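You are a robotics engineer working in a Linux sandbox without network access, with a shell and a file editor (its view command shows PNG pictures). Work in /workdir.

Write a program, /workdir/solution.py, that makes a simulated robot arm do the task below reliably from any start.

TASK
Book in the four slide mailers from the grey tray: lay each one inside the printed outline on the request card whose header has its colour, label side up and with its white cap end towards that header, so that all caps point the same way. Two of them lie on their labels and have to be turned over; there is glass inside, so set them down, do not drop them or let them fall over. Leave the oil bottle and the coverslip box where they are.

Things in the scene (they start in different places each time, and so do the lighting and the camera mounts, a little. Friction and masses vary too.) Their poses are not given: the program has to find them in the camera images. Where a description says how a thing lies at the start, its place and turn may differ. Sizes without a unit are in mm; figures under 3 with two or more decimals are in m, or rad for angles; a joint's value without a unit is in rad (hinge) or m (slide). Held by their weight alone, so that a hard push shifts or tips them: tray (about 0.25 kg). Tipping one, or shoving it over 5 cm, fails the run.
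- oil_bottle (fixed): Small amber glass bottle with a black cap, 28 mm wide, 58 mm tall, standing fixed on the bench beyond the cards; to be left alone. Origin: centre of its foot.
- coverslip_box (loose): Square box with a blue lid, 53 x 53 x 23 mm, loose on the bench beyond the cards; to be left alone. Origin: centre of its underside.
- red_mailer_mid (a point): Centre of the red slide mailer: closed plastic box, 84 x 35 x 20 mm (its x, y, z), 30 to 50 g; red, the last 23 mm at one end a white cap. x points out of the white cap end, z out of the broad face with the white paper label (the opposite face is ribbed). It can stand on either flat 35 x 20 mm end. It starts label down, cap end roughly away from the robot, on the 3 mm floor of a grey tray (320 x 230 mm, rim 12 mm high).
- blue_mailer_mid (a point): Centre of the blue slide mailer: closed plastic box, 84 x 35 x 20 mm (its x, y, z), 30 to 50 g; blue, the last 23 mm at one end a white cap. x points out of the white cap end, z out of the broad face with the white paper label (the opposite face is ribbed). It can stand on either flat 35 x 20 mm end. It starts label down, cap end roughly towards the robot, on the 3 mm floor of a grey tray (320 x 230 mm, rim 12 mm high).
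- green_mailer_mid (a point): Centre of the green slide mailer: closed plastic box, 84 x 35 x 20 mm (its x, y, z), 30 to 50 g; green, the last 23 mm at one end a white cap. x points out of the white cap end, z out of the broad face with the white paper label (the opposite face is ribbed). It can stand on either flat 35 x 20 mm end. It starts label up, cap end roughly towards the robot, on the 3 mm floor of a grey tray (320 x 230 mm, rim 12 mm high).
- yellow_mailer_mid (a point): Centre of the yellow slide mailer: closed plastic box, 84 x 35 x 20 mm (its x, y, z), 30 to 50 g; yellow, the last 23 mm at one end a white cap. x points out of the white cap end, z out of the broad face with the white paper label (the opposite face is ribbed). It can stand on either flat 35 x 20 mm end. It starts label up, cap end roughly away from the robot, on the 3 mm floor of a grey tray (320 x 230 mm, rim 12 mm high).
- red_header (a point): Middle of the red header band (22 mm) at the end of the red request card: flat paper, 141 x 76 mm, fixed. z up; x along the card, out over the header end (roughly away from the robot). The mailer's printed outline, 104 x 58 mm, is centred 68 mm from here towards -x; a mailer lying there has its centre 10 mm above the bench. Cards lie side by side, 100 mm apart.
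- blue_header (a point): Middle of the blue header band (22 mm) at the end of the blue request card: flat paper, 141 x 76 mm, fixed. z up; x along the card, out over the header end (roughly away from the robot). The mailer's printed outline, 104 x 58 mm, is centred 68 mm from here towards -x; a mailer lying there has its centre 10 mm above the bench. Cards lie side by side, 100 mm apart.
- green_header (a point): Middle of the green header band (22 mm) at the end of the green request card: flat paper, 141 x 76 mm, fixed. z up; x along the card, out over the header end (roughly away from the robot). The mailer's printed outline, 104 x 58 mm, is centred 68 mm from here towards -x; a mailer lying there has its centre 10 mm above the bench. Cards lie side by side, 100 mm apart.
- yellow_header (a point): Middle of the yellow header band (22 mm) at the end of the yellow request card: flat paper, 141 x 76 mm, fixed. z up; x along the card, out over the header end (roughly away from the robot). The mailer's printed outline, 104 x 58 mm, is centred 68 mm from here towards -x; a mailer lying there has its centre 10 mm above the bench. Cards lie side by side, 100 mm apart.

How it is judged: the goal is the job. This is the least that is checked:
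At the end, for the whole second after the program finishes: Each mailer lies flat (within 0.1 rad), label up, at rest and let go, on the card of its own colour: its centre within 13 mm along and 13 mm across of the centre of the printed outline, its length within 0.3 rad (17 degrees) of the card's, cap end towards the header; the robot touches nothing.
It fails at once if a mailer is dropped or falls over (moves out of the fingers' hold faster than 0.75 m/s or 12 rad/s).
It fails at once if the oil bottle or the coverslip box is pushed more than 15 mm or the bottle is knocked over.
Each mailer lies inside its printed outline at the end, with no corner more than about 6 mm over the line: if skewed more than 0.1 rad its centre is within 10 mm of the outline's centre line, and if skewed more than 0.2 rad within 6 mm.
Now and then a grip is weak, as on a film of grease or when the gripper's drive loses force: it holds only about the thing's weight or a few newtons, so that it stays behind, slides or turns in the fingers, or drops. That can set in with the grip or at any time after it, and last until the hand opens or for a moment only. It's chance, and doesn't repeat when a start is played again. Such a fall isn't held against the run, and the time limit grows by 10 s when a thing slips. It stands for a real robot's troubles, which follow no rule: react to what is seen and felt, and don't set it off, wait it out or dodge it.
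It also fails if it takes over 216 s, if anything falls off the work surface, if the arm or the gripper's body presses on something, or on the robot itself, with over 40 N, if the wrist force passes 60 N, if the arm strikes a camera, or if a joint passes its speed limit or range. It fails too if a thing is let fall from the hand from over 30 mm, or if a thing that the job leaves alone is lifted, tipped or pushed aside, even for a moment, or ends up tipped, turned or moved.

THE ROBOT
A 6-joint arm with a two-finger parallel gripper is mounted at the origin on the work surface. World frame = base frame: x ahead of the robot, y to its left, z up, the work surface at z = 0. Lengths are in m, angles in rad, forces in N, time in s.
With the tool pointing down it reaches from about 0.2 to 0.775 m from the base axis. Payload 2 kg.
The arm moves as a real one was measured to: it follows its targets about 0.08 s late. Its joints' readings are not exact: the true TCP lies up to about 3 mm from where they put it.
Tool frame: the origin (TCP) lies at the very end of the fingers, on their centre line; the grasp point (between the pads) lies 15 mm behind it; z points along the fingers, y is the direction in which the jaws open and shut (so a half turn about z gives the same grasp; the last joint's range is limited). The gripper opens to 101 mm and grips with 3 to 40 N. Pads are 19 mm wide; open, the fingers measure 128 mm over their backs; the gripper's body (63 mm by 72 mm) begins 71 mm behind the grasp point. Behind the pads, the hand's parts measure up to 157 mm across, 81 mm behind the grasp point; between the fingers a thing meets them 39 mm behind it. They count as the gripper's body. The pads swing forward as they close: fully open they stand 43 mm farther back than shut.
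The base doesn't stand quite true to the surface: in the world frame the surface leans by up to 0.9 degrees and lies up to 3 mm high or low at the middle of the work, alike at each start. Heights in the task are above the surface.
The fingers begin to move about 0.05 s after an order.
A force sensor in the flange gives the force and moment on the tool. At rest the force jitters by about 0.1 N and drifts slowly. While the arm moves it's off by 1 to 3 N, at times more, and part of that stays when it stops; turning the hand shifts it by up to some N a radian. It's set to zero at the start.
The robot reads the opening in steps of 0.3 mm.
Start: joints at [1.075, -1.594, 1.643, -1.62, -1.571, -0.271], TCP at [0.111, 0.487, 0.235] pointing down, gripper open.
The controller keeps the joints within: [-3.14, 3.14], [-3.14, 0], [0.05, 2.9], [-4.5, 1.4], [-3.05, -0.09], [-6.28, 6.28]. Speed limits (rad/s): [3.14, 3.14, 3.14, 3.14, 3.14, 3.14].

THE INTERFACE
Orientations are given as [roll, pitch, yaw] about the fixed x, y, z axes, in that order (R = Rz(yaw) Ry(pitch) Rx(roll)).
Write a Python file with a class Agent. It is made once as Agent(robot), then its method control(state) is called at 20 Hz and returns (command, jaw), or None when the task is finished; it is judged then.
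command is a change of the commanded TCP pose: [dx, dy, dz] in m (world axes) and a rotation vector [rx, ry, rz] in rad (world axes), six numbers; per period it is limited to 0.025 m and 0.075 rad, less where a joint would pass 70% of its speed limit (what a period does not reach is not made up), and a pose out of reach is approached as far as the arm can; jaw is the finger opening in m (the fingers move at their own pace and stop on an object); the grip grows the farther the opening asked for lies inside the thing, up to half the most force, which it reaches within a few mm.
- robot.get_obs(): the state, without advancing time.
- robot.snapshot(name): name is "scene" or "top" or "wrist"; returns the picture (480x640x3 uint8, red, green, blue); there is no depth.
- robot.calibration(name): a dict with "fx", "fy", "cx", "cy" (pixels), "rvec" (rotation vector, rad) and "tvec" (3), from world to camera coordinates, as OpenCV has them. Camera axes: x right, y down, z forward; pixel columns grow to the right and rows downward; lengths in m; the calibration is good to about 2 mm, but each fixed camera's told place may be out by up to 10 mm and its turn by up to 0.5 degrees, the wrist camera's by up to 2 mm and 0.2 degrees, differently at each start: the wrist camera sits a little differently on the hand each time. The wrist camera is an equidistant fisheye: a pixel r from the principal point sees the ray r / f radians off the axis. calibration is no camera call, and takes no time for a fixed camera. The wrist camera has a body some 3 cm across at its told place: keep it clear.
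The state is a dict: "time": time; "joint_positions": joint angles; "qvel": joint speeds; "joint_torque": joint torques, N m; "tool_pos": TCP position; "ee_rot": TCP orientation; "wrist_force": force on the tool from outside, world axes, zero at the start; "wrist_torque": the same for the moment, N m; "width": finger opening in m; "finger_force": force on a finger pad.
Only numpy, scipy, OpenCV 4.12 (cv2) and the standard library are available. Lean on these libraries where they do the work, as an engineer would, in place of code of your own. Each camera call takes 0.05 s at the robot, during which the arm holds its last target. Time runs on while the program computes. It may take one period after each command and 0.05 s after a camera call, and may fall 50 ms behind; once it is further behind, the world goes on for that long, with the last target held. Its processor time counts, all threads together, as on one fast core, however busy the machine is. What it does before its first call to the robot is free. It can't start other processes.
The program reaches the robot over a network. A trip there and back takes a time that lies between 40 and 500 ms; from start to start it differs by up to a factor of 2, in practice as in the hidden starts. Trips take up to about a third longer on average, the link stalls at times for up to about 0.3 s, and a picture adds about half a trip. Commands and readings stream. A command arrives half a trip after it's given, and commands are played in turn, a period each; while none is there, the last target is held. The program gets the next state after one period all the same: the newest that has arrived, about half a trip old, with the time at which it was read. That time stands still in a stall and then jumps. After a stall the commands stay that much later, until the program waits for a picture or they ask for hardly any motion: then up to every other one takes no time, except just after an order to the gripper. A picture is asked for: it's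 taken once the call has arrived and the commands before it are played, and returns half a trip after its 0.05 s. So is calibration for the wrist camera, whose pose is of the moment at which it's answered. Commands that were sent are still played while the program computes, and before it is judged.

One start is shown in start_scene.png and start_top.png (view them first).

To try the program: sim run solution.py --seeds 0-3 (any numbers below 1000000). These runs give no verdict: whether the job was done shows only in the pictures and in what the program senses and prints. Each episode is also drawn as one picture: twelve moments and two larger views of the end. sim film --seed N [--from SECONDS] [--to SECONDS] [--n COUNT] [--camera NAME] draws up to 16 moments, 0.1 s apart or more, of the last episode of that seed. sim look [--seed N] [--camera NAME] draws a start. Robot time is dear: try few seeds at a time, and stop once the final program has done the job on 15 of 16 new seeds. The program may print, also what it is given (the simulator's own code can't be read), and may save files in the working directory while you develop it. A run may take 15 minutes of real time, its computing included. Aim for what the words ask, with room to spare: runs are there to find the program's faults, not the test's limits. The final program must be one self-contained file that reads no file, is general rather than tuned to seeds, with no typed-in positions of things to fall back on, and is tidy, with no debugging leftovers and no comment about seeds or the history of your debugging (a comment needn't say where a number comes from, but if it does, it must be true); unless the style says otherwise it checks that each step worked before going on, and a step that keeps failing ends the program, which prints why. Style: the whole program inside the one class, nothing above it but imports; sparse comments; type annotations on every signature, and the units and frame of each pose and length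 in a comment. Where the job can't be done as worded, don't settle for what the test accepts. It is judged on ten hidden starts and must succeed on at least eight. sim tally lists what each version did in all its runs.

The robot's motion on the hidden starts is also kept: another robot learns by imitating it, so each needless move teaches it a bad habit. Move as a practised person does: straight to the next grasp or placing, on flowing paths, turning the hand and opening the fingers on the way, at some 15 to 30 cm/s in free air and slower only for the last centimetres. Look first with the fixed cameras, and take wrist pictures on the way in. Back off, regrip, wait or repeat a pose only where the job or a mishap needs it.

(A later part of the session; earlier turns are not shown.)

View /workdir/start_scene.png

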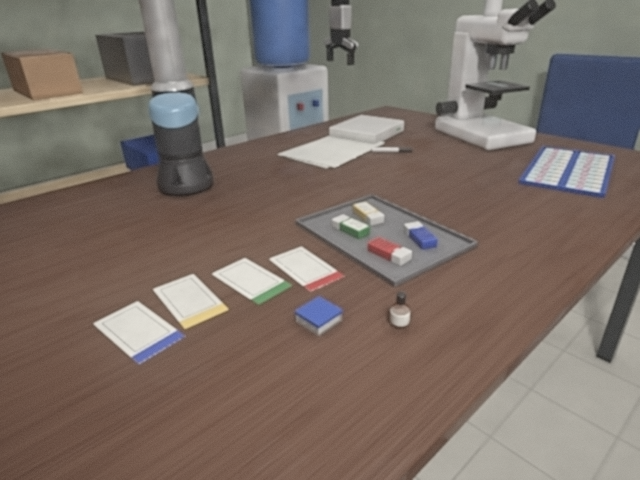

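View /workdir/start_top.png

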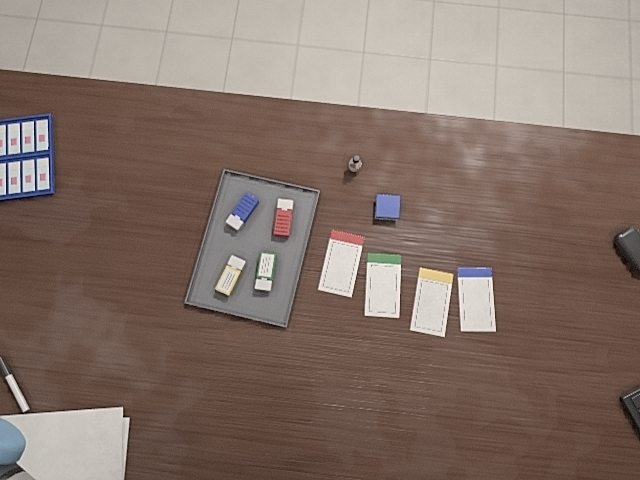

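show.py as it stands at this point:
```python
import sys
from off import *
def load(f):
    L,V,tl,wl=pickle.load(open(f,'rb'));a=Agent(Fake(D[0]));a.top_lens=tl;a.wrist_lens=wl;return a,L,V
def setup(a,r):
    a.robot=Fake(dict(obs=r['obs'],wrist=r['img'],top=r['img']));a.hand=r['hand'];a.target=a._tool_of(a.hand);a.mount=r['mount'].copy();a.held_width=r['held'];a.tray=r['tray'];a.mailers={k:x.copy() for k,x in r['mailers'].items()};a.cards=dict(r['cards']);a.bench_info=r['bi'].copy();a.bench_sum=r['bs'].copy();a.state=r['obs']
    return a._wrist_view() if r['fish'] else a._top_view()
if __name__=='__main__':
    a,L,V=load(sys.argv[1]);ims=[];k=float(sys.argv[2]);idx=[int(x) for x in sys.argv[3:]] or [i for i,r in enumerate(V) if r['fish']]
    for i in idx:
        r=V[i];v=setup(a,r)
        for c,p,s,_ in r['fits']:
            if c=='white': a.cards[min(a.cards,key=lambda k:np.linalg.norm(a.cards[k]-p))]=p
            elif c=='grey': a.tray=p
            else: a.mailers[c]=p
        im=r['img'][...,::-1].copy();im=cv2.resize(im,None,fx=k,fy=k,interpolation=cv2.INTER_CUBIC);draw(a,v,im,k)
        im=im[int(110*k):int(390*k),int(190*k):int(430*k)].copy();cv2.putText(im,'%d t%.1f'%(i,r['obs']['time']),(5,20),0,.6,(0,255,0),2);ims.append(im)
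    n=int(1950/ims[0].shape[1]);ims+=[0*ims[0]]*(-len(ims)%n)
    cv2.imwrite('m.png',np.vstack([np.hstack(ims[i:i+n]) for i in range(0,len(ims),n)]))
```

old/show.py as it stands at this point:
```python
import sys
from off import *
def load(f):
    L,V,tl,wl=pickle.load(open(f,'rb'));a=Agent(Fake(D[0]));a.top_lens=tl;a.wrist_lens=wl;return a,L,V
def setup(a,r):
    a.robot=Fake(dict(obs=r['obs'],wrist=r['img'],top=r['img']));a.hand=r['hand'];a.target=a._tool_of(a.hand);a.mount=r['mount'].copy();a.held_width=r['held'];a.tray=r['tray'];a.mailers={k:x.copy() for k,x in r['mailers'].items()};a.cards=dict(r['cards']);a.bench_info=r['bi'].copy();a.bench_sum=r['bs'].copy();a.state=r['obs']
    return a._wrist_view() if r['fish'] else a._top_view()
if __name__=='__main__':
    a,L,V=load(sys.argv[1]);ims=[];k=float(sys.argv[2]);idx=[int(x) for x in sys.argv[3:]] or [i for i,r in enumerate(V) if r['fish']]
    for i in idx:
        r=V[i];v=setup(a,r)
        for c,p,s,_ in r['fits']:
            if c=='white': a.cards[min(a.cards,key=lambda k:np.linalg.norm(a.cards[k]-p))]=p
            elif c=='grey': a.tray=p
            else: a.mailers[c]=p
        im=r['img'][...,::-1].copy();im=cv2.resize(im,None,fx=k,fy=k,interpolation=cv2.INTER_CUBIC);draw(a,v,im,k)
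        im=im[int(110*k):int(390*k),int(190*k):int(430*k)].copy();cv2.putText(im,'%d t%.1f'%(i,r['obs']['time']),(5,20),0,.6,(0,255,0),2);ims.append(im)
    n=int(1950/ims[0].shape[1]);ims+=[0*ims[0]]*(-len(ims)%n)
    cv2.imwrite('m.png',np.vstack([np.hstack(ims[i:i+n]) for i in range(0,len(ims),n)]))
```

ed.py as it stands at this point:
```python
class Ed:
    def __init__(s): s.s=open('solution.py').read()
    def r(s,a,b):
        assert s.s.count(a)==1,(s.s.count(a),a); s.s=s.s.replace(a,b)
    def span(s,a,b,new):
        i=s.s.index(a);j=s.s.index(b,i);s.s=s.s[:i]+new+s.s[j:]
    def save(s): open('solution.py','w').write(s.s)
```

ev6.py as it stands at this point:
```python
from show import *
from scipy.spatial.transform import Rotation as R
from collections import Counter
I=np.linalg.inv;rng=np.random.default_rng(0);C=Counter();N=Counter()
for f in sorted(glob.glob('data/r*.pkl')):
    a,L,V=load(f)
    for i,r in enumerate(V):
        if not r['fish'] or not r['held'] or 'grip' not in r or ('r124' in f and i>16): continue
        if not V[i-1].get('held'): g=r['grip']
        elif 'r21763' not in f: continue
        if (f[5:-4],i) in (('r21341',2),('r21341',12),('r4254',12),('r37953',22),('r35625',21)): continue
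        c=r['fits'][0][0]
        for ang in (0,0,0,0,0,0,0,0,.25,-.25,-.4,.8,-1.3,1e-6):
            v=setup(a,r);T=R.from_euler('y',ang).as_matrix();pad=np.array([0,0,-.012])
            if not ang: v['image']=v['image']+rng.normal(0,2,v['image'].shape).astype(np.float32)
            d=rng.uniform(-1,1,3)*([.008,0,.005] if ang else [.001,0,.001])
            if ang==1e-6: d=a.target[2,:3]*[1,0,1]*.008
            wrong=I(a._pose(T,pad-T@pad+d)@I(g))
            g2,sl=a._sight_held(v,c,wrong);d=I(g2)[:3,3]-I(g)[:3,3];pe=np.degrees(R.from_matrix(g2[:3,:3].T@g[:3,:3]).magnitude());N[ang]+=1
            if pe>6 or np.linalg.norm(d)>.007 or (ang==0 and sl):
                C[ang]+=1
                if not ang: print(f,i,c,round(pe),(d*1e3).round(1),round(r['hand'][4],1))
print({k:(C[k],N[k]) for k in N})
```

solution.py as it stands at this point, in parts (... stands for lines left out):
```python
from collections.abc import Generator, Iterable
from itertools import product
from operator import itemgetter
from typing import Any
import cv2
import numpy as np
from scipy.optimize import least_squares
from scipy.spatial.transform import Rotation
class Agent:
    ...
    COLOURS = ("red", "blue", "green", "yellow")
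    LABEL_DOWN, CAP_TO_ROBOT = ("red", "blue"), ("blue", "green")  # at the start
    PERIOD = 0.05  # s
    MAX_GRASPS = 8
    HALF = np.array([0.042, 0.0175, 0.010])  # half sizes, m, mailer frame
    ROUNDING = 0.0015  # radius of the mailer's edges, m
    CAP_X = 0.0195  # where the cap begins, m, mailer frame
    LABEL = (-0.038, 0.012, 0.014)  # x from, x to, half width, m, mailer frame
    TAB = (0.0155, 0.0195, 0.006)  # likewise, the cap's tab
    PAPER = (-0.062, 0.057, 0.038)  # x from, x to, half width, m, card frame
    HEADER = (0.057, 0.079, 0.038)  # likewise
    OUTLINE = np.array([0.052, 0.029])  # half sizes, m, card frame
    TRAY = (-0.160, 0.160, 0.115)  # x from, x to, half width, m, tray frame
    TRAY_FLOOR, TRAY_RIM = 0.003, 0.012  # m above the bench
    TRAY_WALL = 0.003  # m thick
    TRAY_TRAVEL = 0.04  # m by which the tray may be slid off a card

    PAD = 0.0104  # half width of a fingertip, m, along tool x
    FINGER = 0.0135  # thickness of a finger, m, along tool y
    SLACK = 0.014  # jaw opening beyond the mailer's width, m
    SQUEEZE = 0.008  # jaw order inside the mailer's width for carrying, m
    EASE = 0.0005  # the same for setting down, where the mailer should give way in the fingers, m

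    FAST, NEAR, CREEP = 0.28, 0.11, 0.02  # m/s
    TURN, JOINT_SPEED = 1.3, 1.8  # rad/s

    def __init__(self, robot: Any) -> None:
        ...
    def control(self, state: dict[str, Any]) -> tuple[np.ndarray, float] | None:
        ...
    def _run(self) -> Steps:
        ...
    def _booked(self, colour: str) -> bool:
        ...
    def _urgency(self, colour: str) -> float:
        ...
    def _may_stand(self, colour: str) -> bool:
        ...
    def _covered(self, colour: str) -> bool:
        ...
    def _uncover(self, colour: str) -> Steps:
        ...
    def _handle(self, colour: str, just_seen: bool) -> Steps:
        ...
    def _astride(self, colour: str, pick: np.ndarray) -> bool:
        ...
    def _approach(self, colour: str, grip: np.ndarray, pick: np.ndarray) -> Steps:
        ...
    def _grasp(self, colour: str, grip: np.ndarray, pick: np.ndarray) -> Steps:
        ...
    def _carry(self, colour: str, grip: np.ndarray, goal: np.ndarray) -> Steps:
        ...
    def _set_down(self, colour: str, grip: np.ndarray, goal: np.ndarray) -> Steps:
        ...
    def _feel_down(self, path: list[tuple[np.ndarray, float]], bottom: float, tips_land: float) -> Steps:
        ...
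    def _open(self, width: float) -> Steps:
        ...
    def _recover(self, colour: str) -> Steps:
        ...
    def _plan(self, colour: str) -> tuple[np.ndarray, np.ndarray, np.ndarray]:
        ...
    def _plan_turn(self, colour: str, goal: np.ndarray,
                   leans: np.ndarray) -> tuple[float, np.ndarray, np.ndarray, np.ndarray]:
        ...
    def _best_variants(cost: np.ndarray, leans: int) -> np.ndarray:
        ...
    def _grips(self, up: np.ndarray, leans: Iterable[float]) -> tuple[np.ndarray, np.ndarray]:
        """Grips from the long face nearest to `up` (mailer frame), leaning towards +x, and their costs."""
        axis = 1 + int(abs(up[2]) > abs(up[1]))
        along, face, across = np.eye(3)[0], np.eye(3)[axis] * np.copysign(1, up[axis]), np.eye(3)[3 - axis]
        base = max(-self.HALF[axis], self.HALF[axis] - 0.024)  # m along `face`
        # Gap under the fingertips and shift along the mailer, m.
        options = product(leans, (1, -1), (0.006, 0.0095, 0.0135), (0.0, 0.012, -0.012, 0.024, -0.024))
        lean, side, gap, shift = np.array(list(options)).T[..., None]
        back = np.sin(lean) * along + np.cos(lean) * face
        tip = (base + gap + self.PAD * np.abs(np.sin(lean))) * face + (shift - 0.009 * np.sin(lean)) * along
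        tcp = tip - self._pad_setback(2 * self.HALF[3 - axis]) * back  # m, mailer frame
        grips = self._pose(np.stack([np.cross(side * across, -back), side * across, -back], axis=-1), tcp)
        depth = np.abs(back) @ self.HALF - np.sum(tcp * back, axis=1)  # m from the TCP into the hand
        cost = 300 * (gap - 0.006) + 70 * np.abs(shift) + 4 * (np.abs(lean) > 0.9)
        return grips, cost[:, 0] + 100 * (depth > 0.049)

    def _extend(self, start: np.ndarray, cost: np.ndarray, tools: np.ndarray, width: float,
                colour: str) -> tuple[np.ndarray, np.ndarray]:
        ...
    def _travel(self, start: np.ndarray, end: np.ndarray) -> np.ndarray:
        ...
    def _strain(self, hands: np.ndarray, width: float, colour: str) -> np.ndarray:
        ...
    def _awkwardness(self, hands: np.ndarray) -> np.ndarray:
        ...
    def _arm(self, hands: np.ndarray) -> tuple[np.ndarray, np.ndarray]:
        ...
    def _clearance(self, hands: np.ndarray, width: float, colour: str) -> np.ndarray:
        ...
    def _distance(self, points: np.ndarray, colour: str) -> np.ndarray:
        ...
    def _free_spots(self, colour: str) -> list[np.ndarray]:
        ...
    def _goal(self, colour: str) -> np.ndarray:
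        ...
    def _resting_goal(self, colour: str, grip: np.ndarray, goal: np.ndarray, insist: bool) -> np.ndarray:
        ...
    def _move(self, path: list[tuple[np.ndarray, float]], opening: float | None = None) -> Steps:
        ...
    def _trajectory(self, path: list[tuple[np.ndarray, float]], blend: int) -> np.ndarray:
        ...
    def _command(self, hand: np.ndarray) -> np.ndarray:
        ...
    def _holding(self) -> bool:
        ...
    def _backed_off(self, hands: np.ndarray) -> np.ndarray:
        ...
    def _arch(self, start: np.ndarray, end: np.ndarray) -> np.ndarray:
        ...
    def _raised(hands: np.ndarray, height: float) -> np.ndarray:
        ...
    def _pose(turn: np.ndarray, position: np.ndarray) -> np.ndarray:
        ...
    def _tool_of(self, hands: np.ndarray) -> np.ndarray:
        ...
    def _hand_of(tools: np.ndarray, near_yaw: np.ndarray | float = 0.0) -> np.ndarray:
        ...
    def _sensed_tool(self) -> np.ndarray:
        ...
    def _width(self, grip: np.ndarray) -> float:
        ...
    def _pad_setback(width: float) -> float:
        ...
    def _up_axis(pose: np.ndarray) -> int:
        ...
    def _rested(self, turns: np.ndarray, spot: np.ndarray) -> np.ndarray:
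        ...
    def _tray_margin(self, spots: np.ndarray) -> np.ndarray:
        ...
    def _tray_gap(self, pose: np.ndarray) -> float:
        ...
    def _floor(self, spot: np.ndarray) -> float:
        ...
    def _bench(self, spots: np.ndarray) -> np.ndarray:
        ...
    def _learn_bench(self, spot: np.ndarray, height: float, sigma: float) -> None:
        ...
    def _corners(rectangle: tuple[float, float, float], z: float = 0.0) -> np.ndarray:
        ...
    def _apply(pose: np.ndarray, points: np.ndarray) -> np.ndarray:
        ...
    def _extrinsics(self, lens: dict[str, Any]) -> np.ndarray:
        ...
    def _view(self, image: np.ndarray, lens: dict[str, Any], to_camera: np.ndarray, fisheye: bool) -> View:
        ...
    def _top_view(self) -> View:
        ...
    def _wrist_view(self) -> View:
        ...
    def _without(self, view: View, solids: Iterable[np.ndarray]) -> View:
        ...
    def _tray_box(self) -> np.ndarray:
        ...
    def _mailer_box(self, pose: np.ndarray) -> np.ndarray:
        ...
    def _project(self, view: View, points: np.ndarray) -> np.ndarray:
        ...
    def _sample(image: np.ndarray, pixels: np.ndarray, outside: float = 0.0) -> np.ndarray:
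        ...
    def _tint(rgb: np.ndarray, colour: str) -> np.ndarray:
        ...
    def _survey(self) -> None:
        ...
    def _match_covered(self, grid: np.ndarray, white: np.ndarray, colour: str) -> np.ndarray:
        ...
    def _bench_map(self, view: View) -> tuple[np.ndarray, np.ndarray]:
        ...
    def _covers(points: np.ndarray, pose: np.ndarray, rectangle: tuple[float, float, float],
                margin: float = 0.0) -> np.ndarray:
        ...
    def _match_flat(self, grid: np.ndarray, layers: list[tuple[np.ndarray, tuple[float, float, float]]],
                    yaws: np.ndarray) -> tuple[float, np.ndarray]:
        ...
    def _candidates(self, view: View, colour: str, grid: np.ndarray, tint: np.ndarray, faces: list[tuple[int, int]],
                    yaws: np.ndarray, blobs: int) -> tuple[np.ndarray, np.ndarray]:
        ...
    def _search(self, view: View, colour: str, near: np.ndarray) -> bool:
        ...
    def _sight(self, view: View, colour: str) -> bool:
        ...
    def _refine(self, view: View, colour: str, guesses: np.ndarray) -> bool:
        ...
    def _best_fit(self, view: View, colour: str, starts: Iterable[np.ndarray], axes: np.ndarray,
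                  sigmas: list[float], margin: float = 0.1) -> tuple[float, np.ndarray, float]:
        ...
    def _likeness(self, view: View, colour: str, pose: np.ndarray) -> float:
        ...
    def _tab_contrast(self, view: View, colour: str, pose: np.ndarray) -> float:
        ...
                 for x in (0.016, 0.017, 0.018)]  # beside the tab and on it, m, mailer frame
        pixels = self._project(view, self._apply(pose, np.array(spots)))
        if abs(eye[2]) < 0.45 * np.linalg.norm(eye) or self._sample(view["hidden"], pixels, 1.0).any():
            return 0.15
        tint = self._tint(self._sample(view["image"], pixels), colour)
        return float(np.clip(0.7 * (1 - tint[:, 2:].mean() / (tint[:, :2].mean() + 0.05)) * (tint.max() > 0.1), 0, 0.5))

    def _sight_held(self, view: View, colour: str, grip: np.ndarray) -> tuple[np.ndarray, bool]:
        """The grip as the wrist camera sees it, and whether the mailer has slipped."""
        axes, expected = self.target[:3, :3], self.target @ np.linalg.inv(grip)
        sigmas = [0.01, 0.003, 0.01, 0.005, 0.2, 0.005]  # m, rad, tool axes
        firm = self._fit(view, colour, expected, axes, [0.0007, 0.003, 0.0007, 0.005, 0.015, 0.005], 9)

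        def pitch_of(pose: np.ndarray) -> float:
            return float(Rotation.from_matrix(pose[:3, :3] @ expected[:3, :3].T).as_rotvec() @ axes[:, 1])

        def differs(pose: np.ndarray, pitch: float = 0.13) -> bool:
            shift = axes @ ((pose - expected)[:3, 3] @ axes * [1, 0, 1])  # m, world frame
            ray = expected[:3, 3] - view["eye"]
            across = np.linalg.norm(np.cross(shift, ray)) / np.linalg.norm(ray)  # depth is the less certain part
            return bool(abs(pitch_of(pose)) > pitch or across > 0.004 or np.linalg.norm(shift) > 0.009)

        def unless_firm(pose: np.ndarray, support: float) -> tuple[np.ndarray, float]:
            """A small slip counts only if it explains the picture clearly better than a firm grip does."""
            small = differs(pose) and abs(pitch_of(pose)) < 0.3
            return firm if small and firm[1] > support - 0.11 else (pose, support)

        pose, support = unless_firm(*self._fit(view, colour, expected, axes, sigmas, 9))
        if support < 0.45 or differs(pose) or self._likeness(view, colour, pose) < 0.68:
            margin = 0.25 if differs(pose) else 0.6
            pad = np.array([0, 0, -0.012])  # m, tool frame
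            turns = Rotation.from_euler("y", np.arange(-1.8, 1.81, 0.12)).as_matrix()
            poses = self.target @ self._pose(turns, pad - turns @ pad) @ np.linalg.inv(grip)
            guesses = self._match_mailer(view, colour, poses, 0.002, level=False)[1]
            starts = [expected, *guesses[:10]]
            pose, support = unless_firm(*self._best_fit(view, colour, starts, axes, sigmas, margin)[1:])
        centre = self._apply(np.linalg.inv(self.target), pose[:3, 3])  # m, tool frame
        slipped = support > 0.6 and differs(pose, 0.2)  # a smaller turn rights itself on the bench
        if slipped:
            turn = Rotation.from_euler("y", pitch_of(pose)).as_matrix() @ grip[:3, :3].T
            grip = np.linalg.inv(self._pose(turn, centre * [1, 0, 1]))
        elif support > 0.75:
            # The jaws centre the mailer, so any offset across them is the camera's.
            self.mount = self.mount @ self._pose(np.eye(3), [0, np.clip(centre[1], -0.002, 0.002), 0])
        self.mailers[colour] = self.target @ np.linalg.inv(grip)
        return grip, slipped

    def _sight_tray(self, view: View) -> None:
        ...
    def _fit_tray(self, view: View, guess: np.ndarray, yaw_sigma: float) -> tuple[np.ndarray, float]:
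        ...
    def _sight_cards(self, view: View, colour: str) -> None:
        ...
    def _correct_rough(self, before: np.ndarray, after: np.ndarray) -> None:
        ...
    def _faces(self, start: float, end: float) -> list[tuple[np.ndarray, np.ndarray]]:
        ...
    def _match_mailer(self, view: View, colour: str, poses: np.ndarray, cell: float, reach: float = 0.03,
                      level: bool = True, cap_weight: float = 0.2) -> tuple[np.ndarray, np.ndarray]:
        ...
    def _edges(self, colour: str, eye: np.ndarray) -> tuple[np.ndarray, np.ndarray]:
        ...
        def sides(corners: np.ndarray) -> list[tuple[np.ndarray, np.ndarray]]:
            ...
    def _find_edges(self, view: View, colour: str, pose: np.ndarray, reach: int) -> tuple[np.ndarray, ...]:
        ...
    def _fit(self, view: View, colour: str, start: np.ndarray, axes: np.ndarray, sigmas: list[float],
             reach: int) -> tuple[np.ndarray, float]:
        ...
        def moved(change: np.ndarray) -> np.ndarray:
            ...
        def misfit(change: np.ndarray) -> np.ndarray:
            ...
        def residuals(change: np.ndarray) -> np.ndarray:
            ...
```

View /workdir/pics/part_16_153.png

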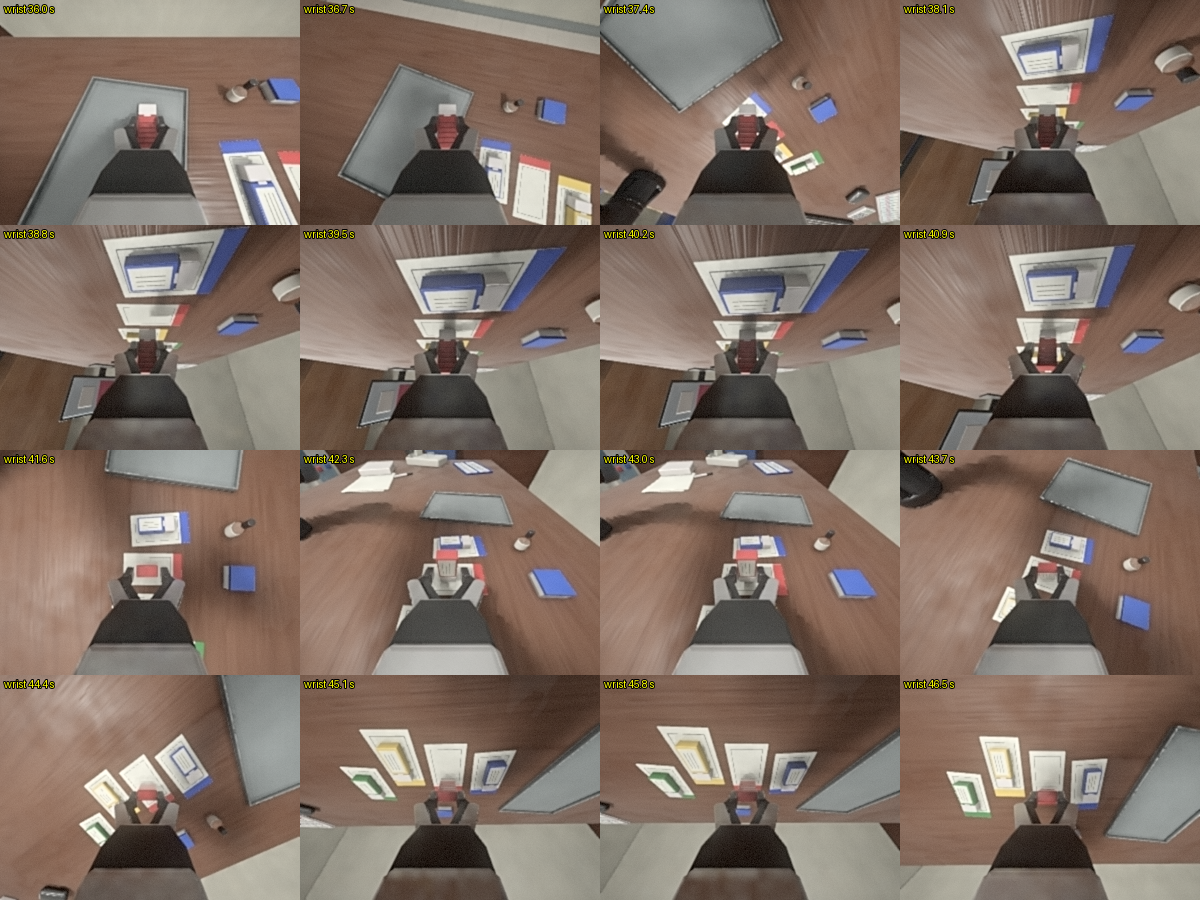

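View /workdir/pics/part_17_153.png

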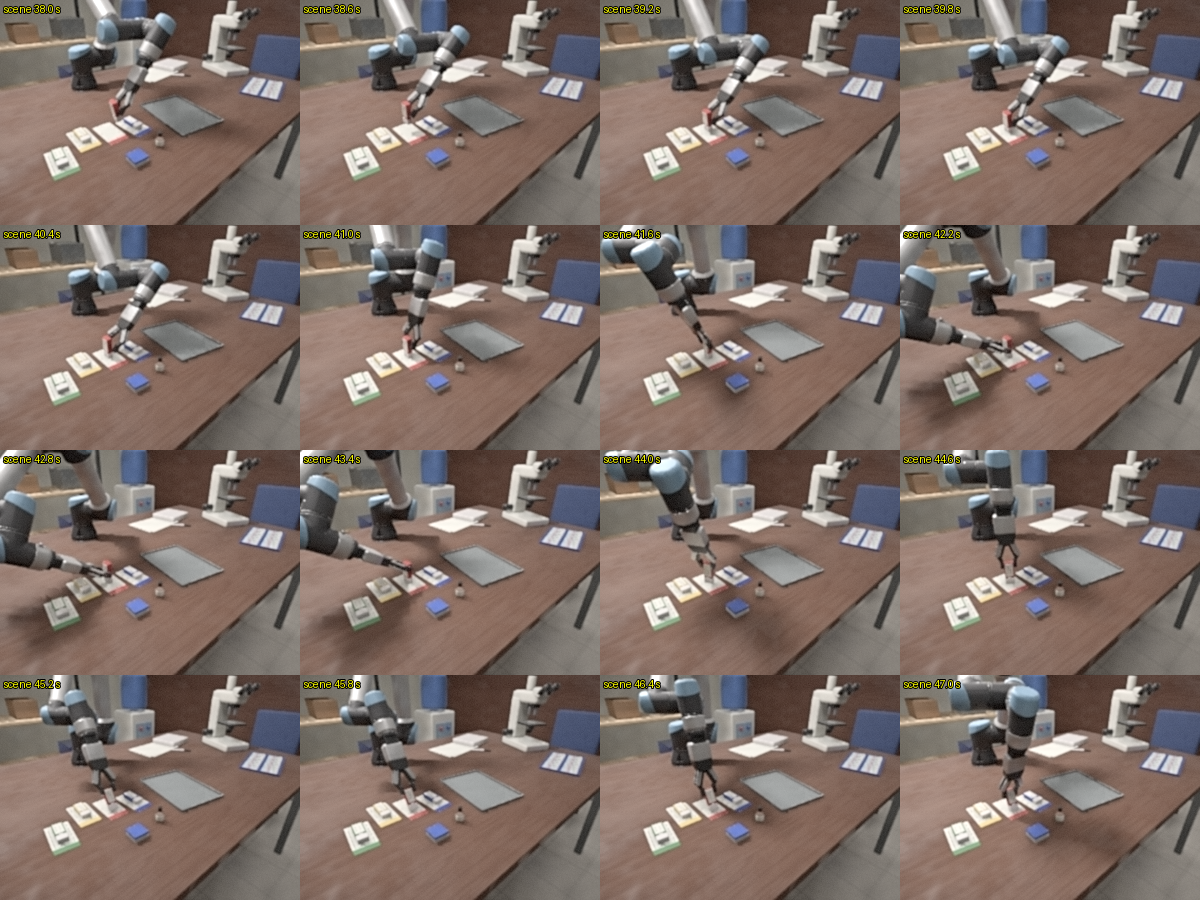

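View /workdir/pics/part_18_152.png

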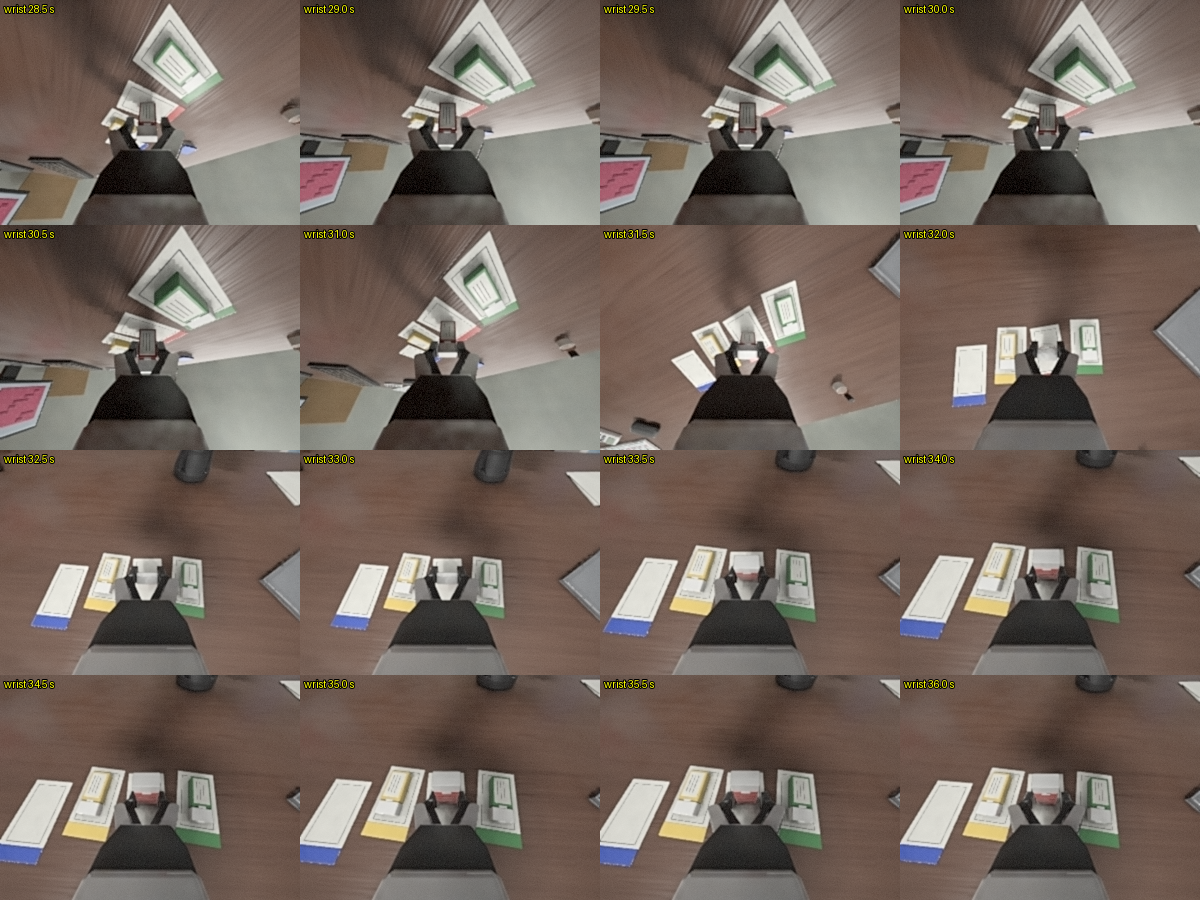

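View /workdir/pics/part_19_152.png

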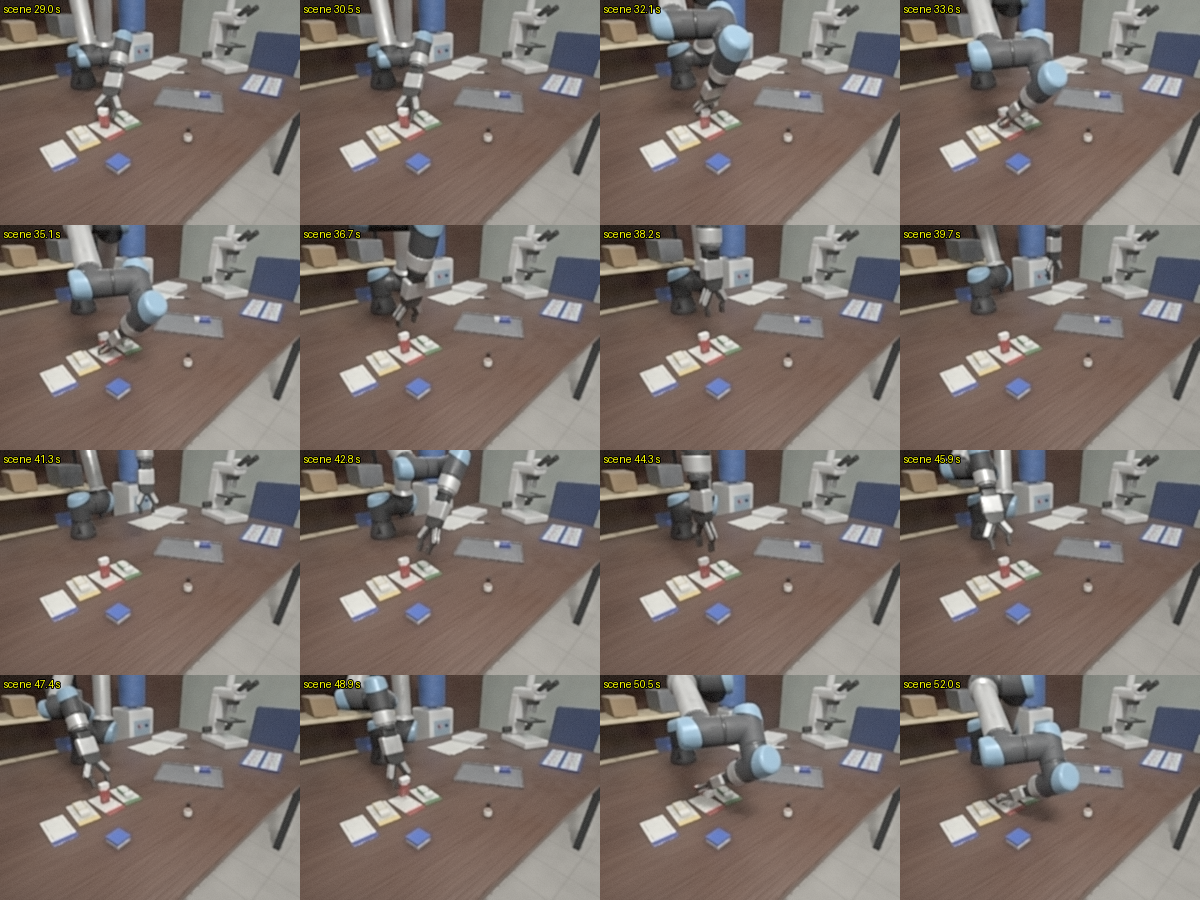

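```bash
cd /workdir && sim film --seed 153 --from 46.5 --to 54 --n 16 --camera wrist; sim film --seed 153 --from 46.5 --to 54 --n 16 --camera scene; sed -n '/def _carry/,/def _open/p;/def _resting_goal/,/# ---- Motion/p' solution.py; cat t3.py
```

View /workdir/pics/part_20_153.png

View /workdir/pics/part_21_153.png

```text
picture: /workdir/pics/part_20_153.png
picture: /workdir/pics/part_21_153.png
    def _carry(self, colour: str, grip: np.ndarray, goal: np.ndarray) -> Steps:
        """Brings the mailer over `goal` and sees how it sits; returns (grip, goal), or None if it is lost."""
        grip = grip.copy()
        slid = (np.linalg.inv(self.mailers[colour]) @ self.target)[:3, 3] - grip[:3, 3]  # m, mailer frame
        grip[:3, 3] += slid - grip[:3, 1] * (slid @ grip[:3, 1])
        to_card = goal[2, 2] > 0.9
        path = [self._raised(self.hand, 0.032 if self._up_axis(self.mailers[colour]) == 0 else 0.052)]
        for slips in range(3):
            height = 0.036 if self._up_axis(goal) == 0 else 0.048  # m above the goal
            hover = self._raised(self._hand_of(goal @ grip, self.hand[3]), height)
            path += [self._arch(path[0], hover), hover] if path else [hover]
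            if not (yield from self._move([(hand, self.FAST) for hand in path])):
                return None
            view = self._wrist_view()
            grip, slipped = self._sight_held(view, colour, grip)
            if not self._holding():
                return None
            self._sight_cards(view, colour)
            if to_card:
                goal = self._goal(colour)
            if not slipped:
                break
            print(f"The {colour} mailer has shifted in the fingers")
            goal = self._resting_goal(colour, grip, goal, insist=slips == 0)
            to_card, path = to_card and goal[2, 2] > 0.9, []
        return grip, self._rested(goal[:3, :3], goal[:2, 3])

    def _set_down(self, colour: str, grip: np.ndarray, goal: np.ndarray) -> Steps:
        """Lowers the mailer in an eased grip until the bench is felt; False if it is lost on the way."""
        place = self._hand_of(goal @ grip, self.hand[3])
        tips_land = self._floor(goal[:2, 3]) + self.PAD * abs(np.sin(place[4])) \
            - self._pad_setback(self.held_width) * np.cos(place[4])  # TCP height, m, world frame
        path = [(self._raised(place, 0.02), self.NEAR), (self._raised(place, 0.004), self.NEAR), (place, self.CREEP)]
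        # A weak grip gives way before the bench can be felt, so the descent also ends a little past it.
        touch = yield from self._feel_down(path, place[2] - 0.008, tips_land)
        if not self._holding():
            return False
        if touch is not None and abs(touch - place[2]) < 0.005:
            self._learn_bench(goal[:2, 3], self._bench(goal[:2, 3]) + touch - place[2], 0.002)
        self.mailers[colour] = self._rested(goal[:3, :3], goal[:2, 3])
        return True

    def _feel_down(self, path: list[tuple[np.ndarray, float]], bottom: float, tips_land: float) -> Steps:
        """Runs the path and creeps on down to `bottom`; returns the height at which something is felt, or None.

        Heights are the TCP's, m, world frame; the fingertips may meet something hard at `tips_land`.
        """
        hands, path_end = list(self._trajectory(path, 6)), path[-1][0][2]
        height = self.state["tool_pos"][2]
        forces: list[float] = []  # upward, N, world frame
        for _ in range(len(hands) + 300):
            if self.held_width and self.hand[2] < path_end + 0.018:
                self.jaw = self.held_width - self.EASE
            # The readings come late, so the creep stays only a short lead ahead of them.
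            lead = np.clip(height - tips_land - 0.001, 0.0016, 0.0028)
            step = np.clip(self.hand[2] - max(height - lead, bottom), 0, 0.0004)
            yield self._command(hands.pop(0) if hands else self._raised(self.hand, -step))
            height, force = self.state["tool_pos"][2], self.state["wrist_force"][2]
            if height < path_end + 0.008 and len(forces) > 4:
                if force > min(np.median(forces[-10:]) + 2.2, np.median(forces[:5]) + 6):
                    return height
            if height < bottom + 0.0004 or (self.held_width and not self._holding()):
                break
            forces.append(force)
        return None

    def _open(self, width: float) -> Steps:
    def _resting_goal(self, colour: str, grip: np.ndarray, goal: np.ndarray, insist: bool) -> np.ndarray:
        """After a slip: `goal` if wanted and within reach, else the face on which it is easiest to rest."""
        quarters = np.arange(4)
        turns = goal[:3, :3] @ Rotation.from_rotvec(np.outer(quarters * np.pi / 2, grip[:3, 1])).as_matrix()
        goals = self._rested(turns, goal[:2, 3])
        hands, cost = self._extend(self.hand, 8.0 * insist * (quarters > 0), goals @ grip, self.held_width, colour)
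        return goals[np.argmin(cost + 100 * (np.abs(hands[:, 4]) > 1.2))]

    # ---- Motion ----
_B2=Agent
class Agent(_B2):
    cnt=None;dropped=0;n=0
    def _carry(s,c,g,goal):
        s.n+=1;s.rng=getattr(s,'rng',None) or np.random.default_rng(int(abs(s.top_lens['tvec'][0])*1e6))
        if s.dropped<5 and s.n%2==1: s.cnt=int(s.rng.integers(8,45));s.dropped+=1
        r=yield from super()._carry(c,g,goal);s.cnt=None;return r
    def control(s,st):
        r=super().control(st)
        if s.cnt is not None and r is not None:
            s.cnt-=1
            if s.cnt==0: s.say('INJECT drop',s.hand[:3]*1e3,np.degrees(s.hand[3:]))
            if -5<s.cnt<=0: return r[0],s.held_width+.0012
        return r
```

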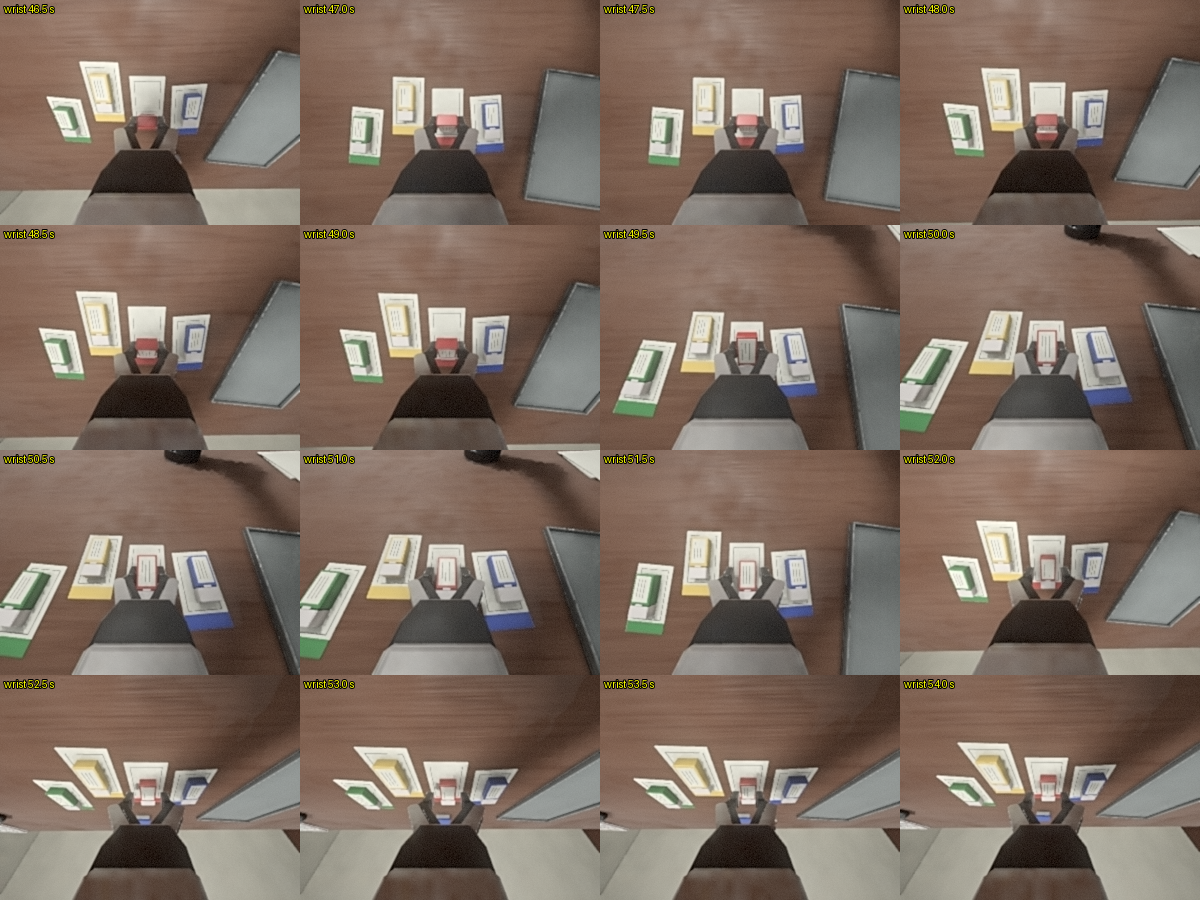

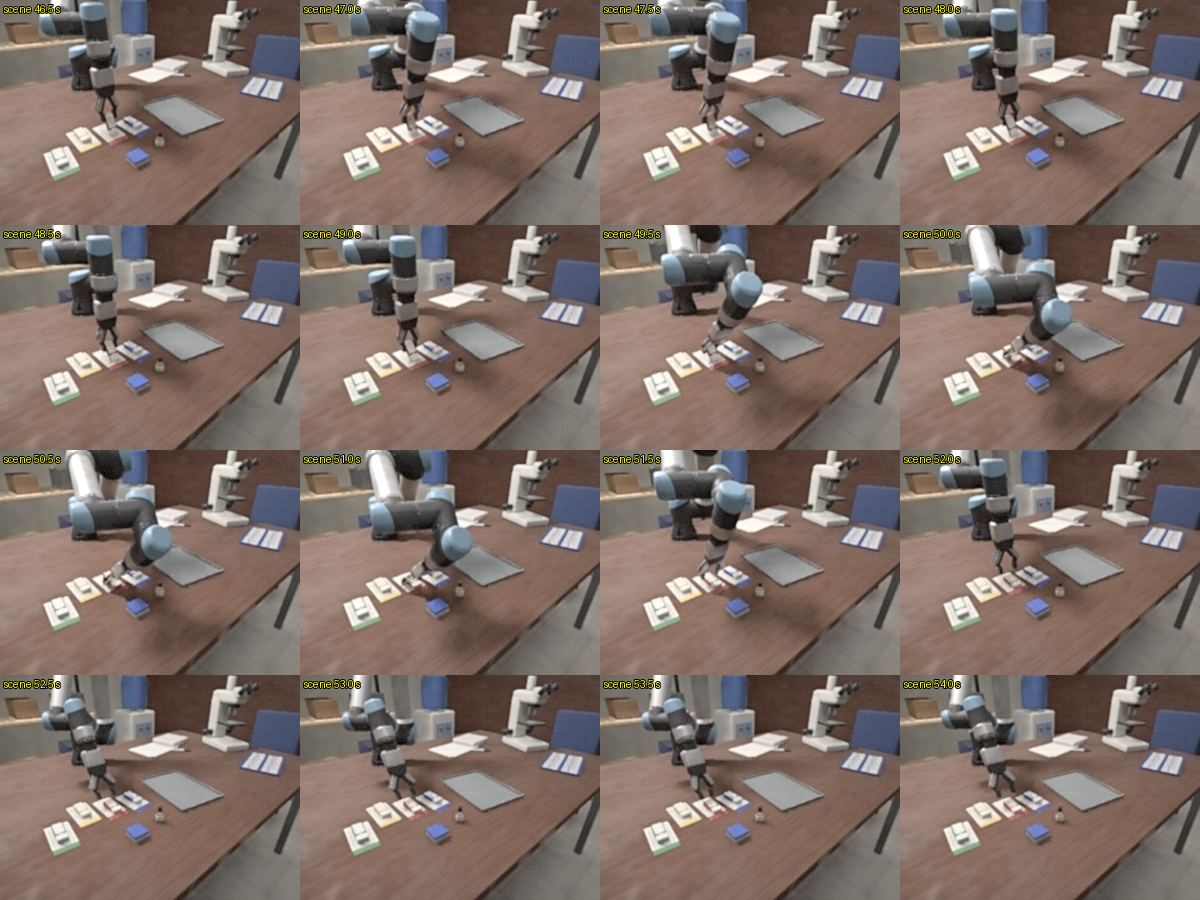

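```bash
cd /workdir && cp solution.py sol_v63.py && cat > ev11.py <<'EOF'
from show import *
from scipy.spatial.transform import Rotation as R
np.set_printoptions(precision=2,suppress=True,linewidth=200)
I=np.linalg.inv;rng=np.random.default_rng(0);G=[];B=[]
SK=(('r21341',2),('r21341',12),('r4254',12),('r37953',22),('r35625',21))
for f in sorted(glob.glob('data/r*.pkl')):
    a,L,V=load(f)
    for i,r in enumerate(V):
        if not r['fish'] or not r['held'] or 'grip' not in r or ('r124' in f and i>16) or V[i-1].get('held') or (f[5:-4],i) in SK: continue
        g=r['grip'];c=r['fits'][0][0];v=setup(a,r)
        for ang in (0,1.57,-1.57):
            T=R.from_euler('y',ang).as_matrix();pad=np.array([0,0,-.012])
            e=a.target@a._pose(T,pad-T@pad)@I(g);e[2,3]+=rng.uniform(0,.015)*(ang!=0)
            if ang and (I(e)@a.target)[:3,2][2]>0 and abs(e[2,0])<.5 and e[2,2]>0: continue
            q,s=a._fit(v,c,e,a.target[:3,:3],[.0007,.003,.0007,.005,.015,.005],9)
            (B if ang else G).append([s,a._likeness(v,c,q),(a.target@I(g))[2,0],r['hand'][4],ang])
G=np.array(G);B=np.array(B);print(len(G),len(B));print(G[np.argsort(G[:,0]+G[:,1])[:10]]);print(np.percentile(B[:,0]+B[:,1],[50,75,90,95,100]))
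b=B[(B[:,2]>.9)&(B[:,3]<0)];print(b)
EOF
python ev11.py
```

```text
128 256
[[ 0.67  0.46  1.   -0.77  0.  ]
 [ 0.5   0.89 -1.   -0.77  0.  ]
 [ 0.62  0.81 -1.   -0.77  0.  ]
 [ 0.71  0.73  0.    0.    0.  ]
 [ 0.74  0.73  0.    0.    0.  ]
 [ 0.64  0.83  0.   -0.8   0.  ]
 [ 0.7   0.77 -0.    0.44  0.  ]
 [ 0.58  0.91 -0.    0.8   0.  ]
 [ 0.7   0.79 -0.    0.56  0.  ]
 [ 0.66  0.83  0.    0.    0.  ]]
[0.55 0.74 1.01 1.2  1.48]
[[ 0.18  0.28  1.   -0.77  1.57]
 [ 0.29  0.41  1.   -0.77 -1.57]
 [ 0.    0.02  1.   -0.77  1.57]
 [ 0.    0.42  1.   -0.77 -1.57]
 [ 0.05  0.17  1.   -0.77  1.57]
 [ 0.    0.42  1.   -0.77 -1.57]
 [ 0.32  0.15  1.   -0.77  1.57]
 [ 0.17  0.4   1.   -0.77 -1.57]
 [ 0.19  0.    1.   -0.77  1.57]
 [ 0.    0.15  1.   -0.77 -1.57]
 [ 0.56  0.29  1.   -1.13  1.57]
 [ 0.    0.65  1.   -1.13 -1.57]
 [ 0.18  0.12  1.   -0.77  1.57]
 [ 0.25  0.41  1.   -0.77 -1.57]]
```

```bash
cd /workdir && cat > e_t7.py <<'EOF'
from ed import Ed
e=Ed()
r=e.r
e.span("        for slips in range(3):","        return grip, self._rested(goal[:3, :3], goal[:2, 3])",'''        for look in range(3):
            height = 0.036 if self._up_axis(goal) == 0 else 0.048  # m above the goal
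            hover, tilt = self._raised(self._hand_of(goal @ grip, self.hand[3]), height), self.hand[4]
            path += [self._arch(path[0], hover), hover] if path else [hover]
            if not (yield from self._move([(hand, self.FAST) for hand in path])):
                return None
            view = self._wrist_view()
            grip, slipped = self._sight_held(view, colour, grip, self.hand[4] - tilt)
            if not self._holding():
                return None
            self._sight_cards(view, colour)
            if to_card:
                goal = self._goal(colour)
            if not slipped:
                break
            print(f"The {colour} mailer has shifted in the fingers")
            if look:
                # It turns freely, so its weight has levelled it or set it upright.
                pitch = np.arcsin(np.clip((self.target @ np.linalg.inv(grip))[2, 0], -1, 1))
                error = (pitch - np.pi / 2 * np.round(pitch / (np.pi / 2))) * np.array([1, -1])
                options = self._swung(grip, error)
                grip = options[np.argmax(np.abs((self.target @ np.linalg.inv(options))[:, 2, :3]).max(axis=1))]
            goal = self._resting_goal(colour, grip, goal)
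            to_card, path = to_card and goal[2, 2] > 0.9, []
''')
e.span("        tips_land = self._floor(goal[:2, 3])","        if not self._holding():\n            return False\n        if touch",'''        # TCP heights (m, world frame) at which the fingertips would meet the bench, and the palm the mailer.
        tips_land = self._floor(goal[:2, 3]) + self.PAD * abs(np.sin(place[4])) \\
            - self._pad_setback(self.held_width) * np.cos(place[4])
        palm_lands = place[2] - (self.PALM - self._depth(grip)) / np.cos(place[4])
        # A weak grip gives way before the bench can be felt, so the descent also ends a little past it.
        bottom = max(place[2] - 0.008, tips_land + 0.001, palm_lands + 0.002)
        end = self._raised(place, max(0.0, bottom + 0.002 - place[2]))
        path = [(self._raised(end, 0.02), self.NEAR), (self._raised(end, 0.004), self.NEAR), (end, self.CREEP)]
        touch = yield from self._feel_down(path, bottom, tips_land)
''')
r("""    SLACK = 0.014 ""","""    PALM = 0.054  # m behind the TCP, along tool z
    SLACK = 0.014 """)
r("""        depth = np.abs(back) @ self.HALF - np.sum(tcp * back, axis=1)  # m from the TCP into the hand
""","")
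r("""100 * (depth > 0.049)
""","""100 * (self._depth(grips) > self.PALM - 0.005)

    def _depth(self, grips: np.ndarray) -> np.ndarray:
        \"\"\"How far (m) the mailer reaches from the TCP into the hand.\"\"\"
        forward, tcp = grips[..., :3, 2], grips[..., :3, 3]  # m, mailer frame
        return np.abs(forward) @ self.HALF + np.sum(tcp * forward, axis=-1)

    def _swung(self, grip: np.ndarray, angles: np.ndarray) -> np.ndarray:
        \"\"\"The grips after the mailer has turned between the pads by each of `angles`.\"\"\"
        pad = np.array([0, 0, -0.012])  # m, tool frame
        turns = Rotation.from_euler("y", -angles[:, None]).as_matrix()
        return grip @ self._pose(turns, pad - turns @ pad)
""")
e.span("    def _resting_goal(","    # ---- Motion ----",'''    def _resting_goal(self, colour: str, grip: np.ndarray, goal: np.ndarray) -> np.ndarray:
        """The pose at `goal`'s spot on the face on which a slipped mailer is easiest to rest."""
        turns = goal[:3, :3] @ Rotation.from_rotvec(np.outer(np.arange(4) * np.pi / 2, grip[:3, 1])).as_matrix()
        goals = self._rested(turns, goal[:2, 3])
        hands, cost = self._extend(self.hand, np.zeros(4), goals @ grip, self.held_width, colour)
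        cost += 20 * np.abs(hands[:, 4] - self.hand[4]) + 100 * (np.abs(hands[:, 4]) > 1.2)
        return goals[np.argmin(cost)]

''')
r('''    def _sight_held(self, view: View, colour: str, grip: np.ndarray) -> tuple[np.ndarray, bool]:
        """The grip as the wrist camera sees it, and whether the mailer has slipped."""
''','''    def _sight_held(self, view: View, colour: str, grip: np.ndarray, tilted: float) -> tuple[np.ndarray, bool]:
        """The grip as the wrist camera sees it, and whether the mailer has slipped while the hand `tilted`."""
''')
e.span("        pose, support = unless_firm(*self._fit(","        if slipped:\n            turn",'''        pose, support = unless_firm(*self._fit(view, colour, expected, axes, sigmas, 9))
        # In a weak grip the mailer tends to sink a little and not to tilt with the hand.
        hanging = self.target @ np.linalg.inv(self._swung(grip, np.array([tilted]))[0])
        hanging[2, 3] -= 0.006
        swung = abs(tilted) > 0.3 and firm[1] + self._likeness(view, colour, firm[0]) < 0.95
        if swung or support < 0.45 or differs(pose) or self._likeness(view, colour, pose) < 0.68:
            poses = self.target @ np.linalg.inv(self._swung(grip, np.arange(-1.8, 1.81, 0.12)))
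            guesses = self._match_mailer(view, colour, poses, 0.002, level=False)[1]
            first, margin = (hanging, 0.4) if swung else (expected, 0.25 if differs(pose) else 0.6)
            starts = [first, pose if swung else hanging, *guesses[:9]]
            pose, support = unless_firm(*self._best_fit(view, colour, starts, axes, sigmas, margin)[1:])
        slipped = support > 0.6 and differs(pose, 0.2)  # a smaller turn rights itself on the bench
        if swung and support <= 0.6:
            pose, slipped = hanging, True
        centre = self._apply(np.linalg.inv(self.target), pose[:3, 3])  # m, tool frame
''')
e.save()
EOF
python e_t7.py; awk 'length>120' solution.py; sed -i 's/a._sight_held(v,c,wrong)/a._sight_held(v,c,wrong,rng.choice([1.57,-1.57]) if abs(r["hand"][4])>.1 else 0.)/' ev6.py
cat > ev12.py <<'EOF'
from show import *
from scipy.spatial.transform import Rotation as R
np.set_printoptions(precision=2,suppress=True,linewidth=200)
I=np.linalg.inv;rng=np.random.default_rng(0);n=bad=0
SK=(('r21341',2),('r21341',12),('r4254',12),('r37953',22),('r35625',21))
for f in sorted(glob.glob('data/r*.pkl')):
    a,L,V=load(f)
    for i,r in enumerate(V):
        if not r['fish'] or not r['held'] or 'grip' not in r or ('r124' in f and i>16) or V[i-1].get('held') or (f[5:-4],i) in SK or abs(r['hand'][4])<.1: continue
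        g=r['grip'];c=r['fits'][0][0]
        for k in range(2):
            v=setup(a,r);t=np.copysign(1.57,r['hand'][4]);up=a.target@I(g);up[2,3]+=rng.uniform(0,.014)
            wrong=a._swung(I(up)@a.target,np.array([-t+rng.normal(0,.08)]))[0]
            g2,sl=a._sight_held(v,c,wrong,t);d=(a.target@I(g2)-a.target@I(g))[:3,3];pe=np.degrees(R.from_matrix(g2[:3,:3].T@g[:3,:3]).magnitude());n+=1
            if pe>12 or np.linalg.norm(d)>.01: bad+=1;print(f,i,c,sl,round(pe),d*1e3,round(t,1),round(up[2,0]))
print(bad,n)
EOF
python ev12.py; python ev6.py
```

```text
data/r21763.pkl 10 blue False 87 [ -7.91 -16.21   9.03] 1.6 -1
data/r21763.pkl 17 red True 16 [-0.03 -8.7   4.03] -1.6 -1
data/r21763.pkl 17 red True 14 [-0.02 -4.89  7.29] -1.6 -1
data/r43109.pkl 8 red True 26 [-1.38 13.86  8.84] -1.6 -1
data/r59925.pkl 8 red True 26 [ -0.03 -15.37   6.42] -1.6 -1
data/r8195.pkl 8 blue False 99 [-10.5   21.57   5.54] 1.6 -1
data/r8195.pkl 8 blue False 89 [-4.85  9.96  8.02] 1.6 -1
data/r8944.pkl 11 blue True 15 [-1.74 -0.21 -9.74] 1.6 0
8 170
data/r22530.pkl 8 blue 90 [ 5.3  0.  -7.8] 0.8
data/r37953.pkl 14 blue 0 [0.5 0.  6.5] -0.8
data/r37953.pkl 14 blue 0 [0.4 0.  6.7] -0.8
data/r37953.pkl 14 blue 90 [28.   0.  -9.1] -0.8
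data/r37953.pkl 14 blue 90 [27.8  0.  -8.6] -0.8
{0: (5, 1040), 0.25: (42, 130), -0.25: (29, 130), -0.4: (29, 130), 0.8: (24, 130), -1.3: (20, 130), 1e-06: (71, 130)}
```

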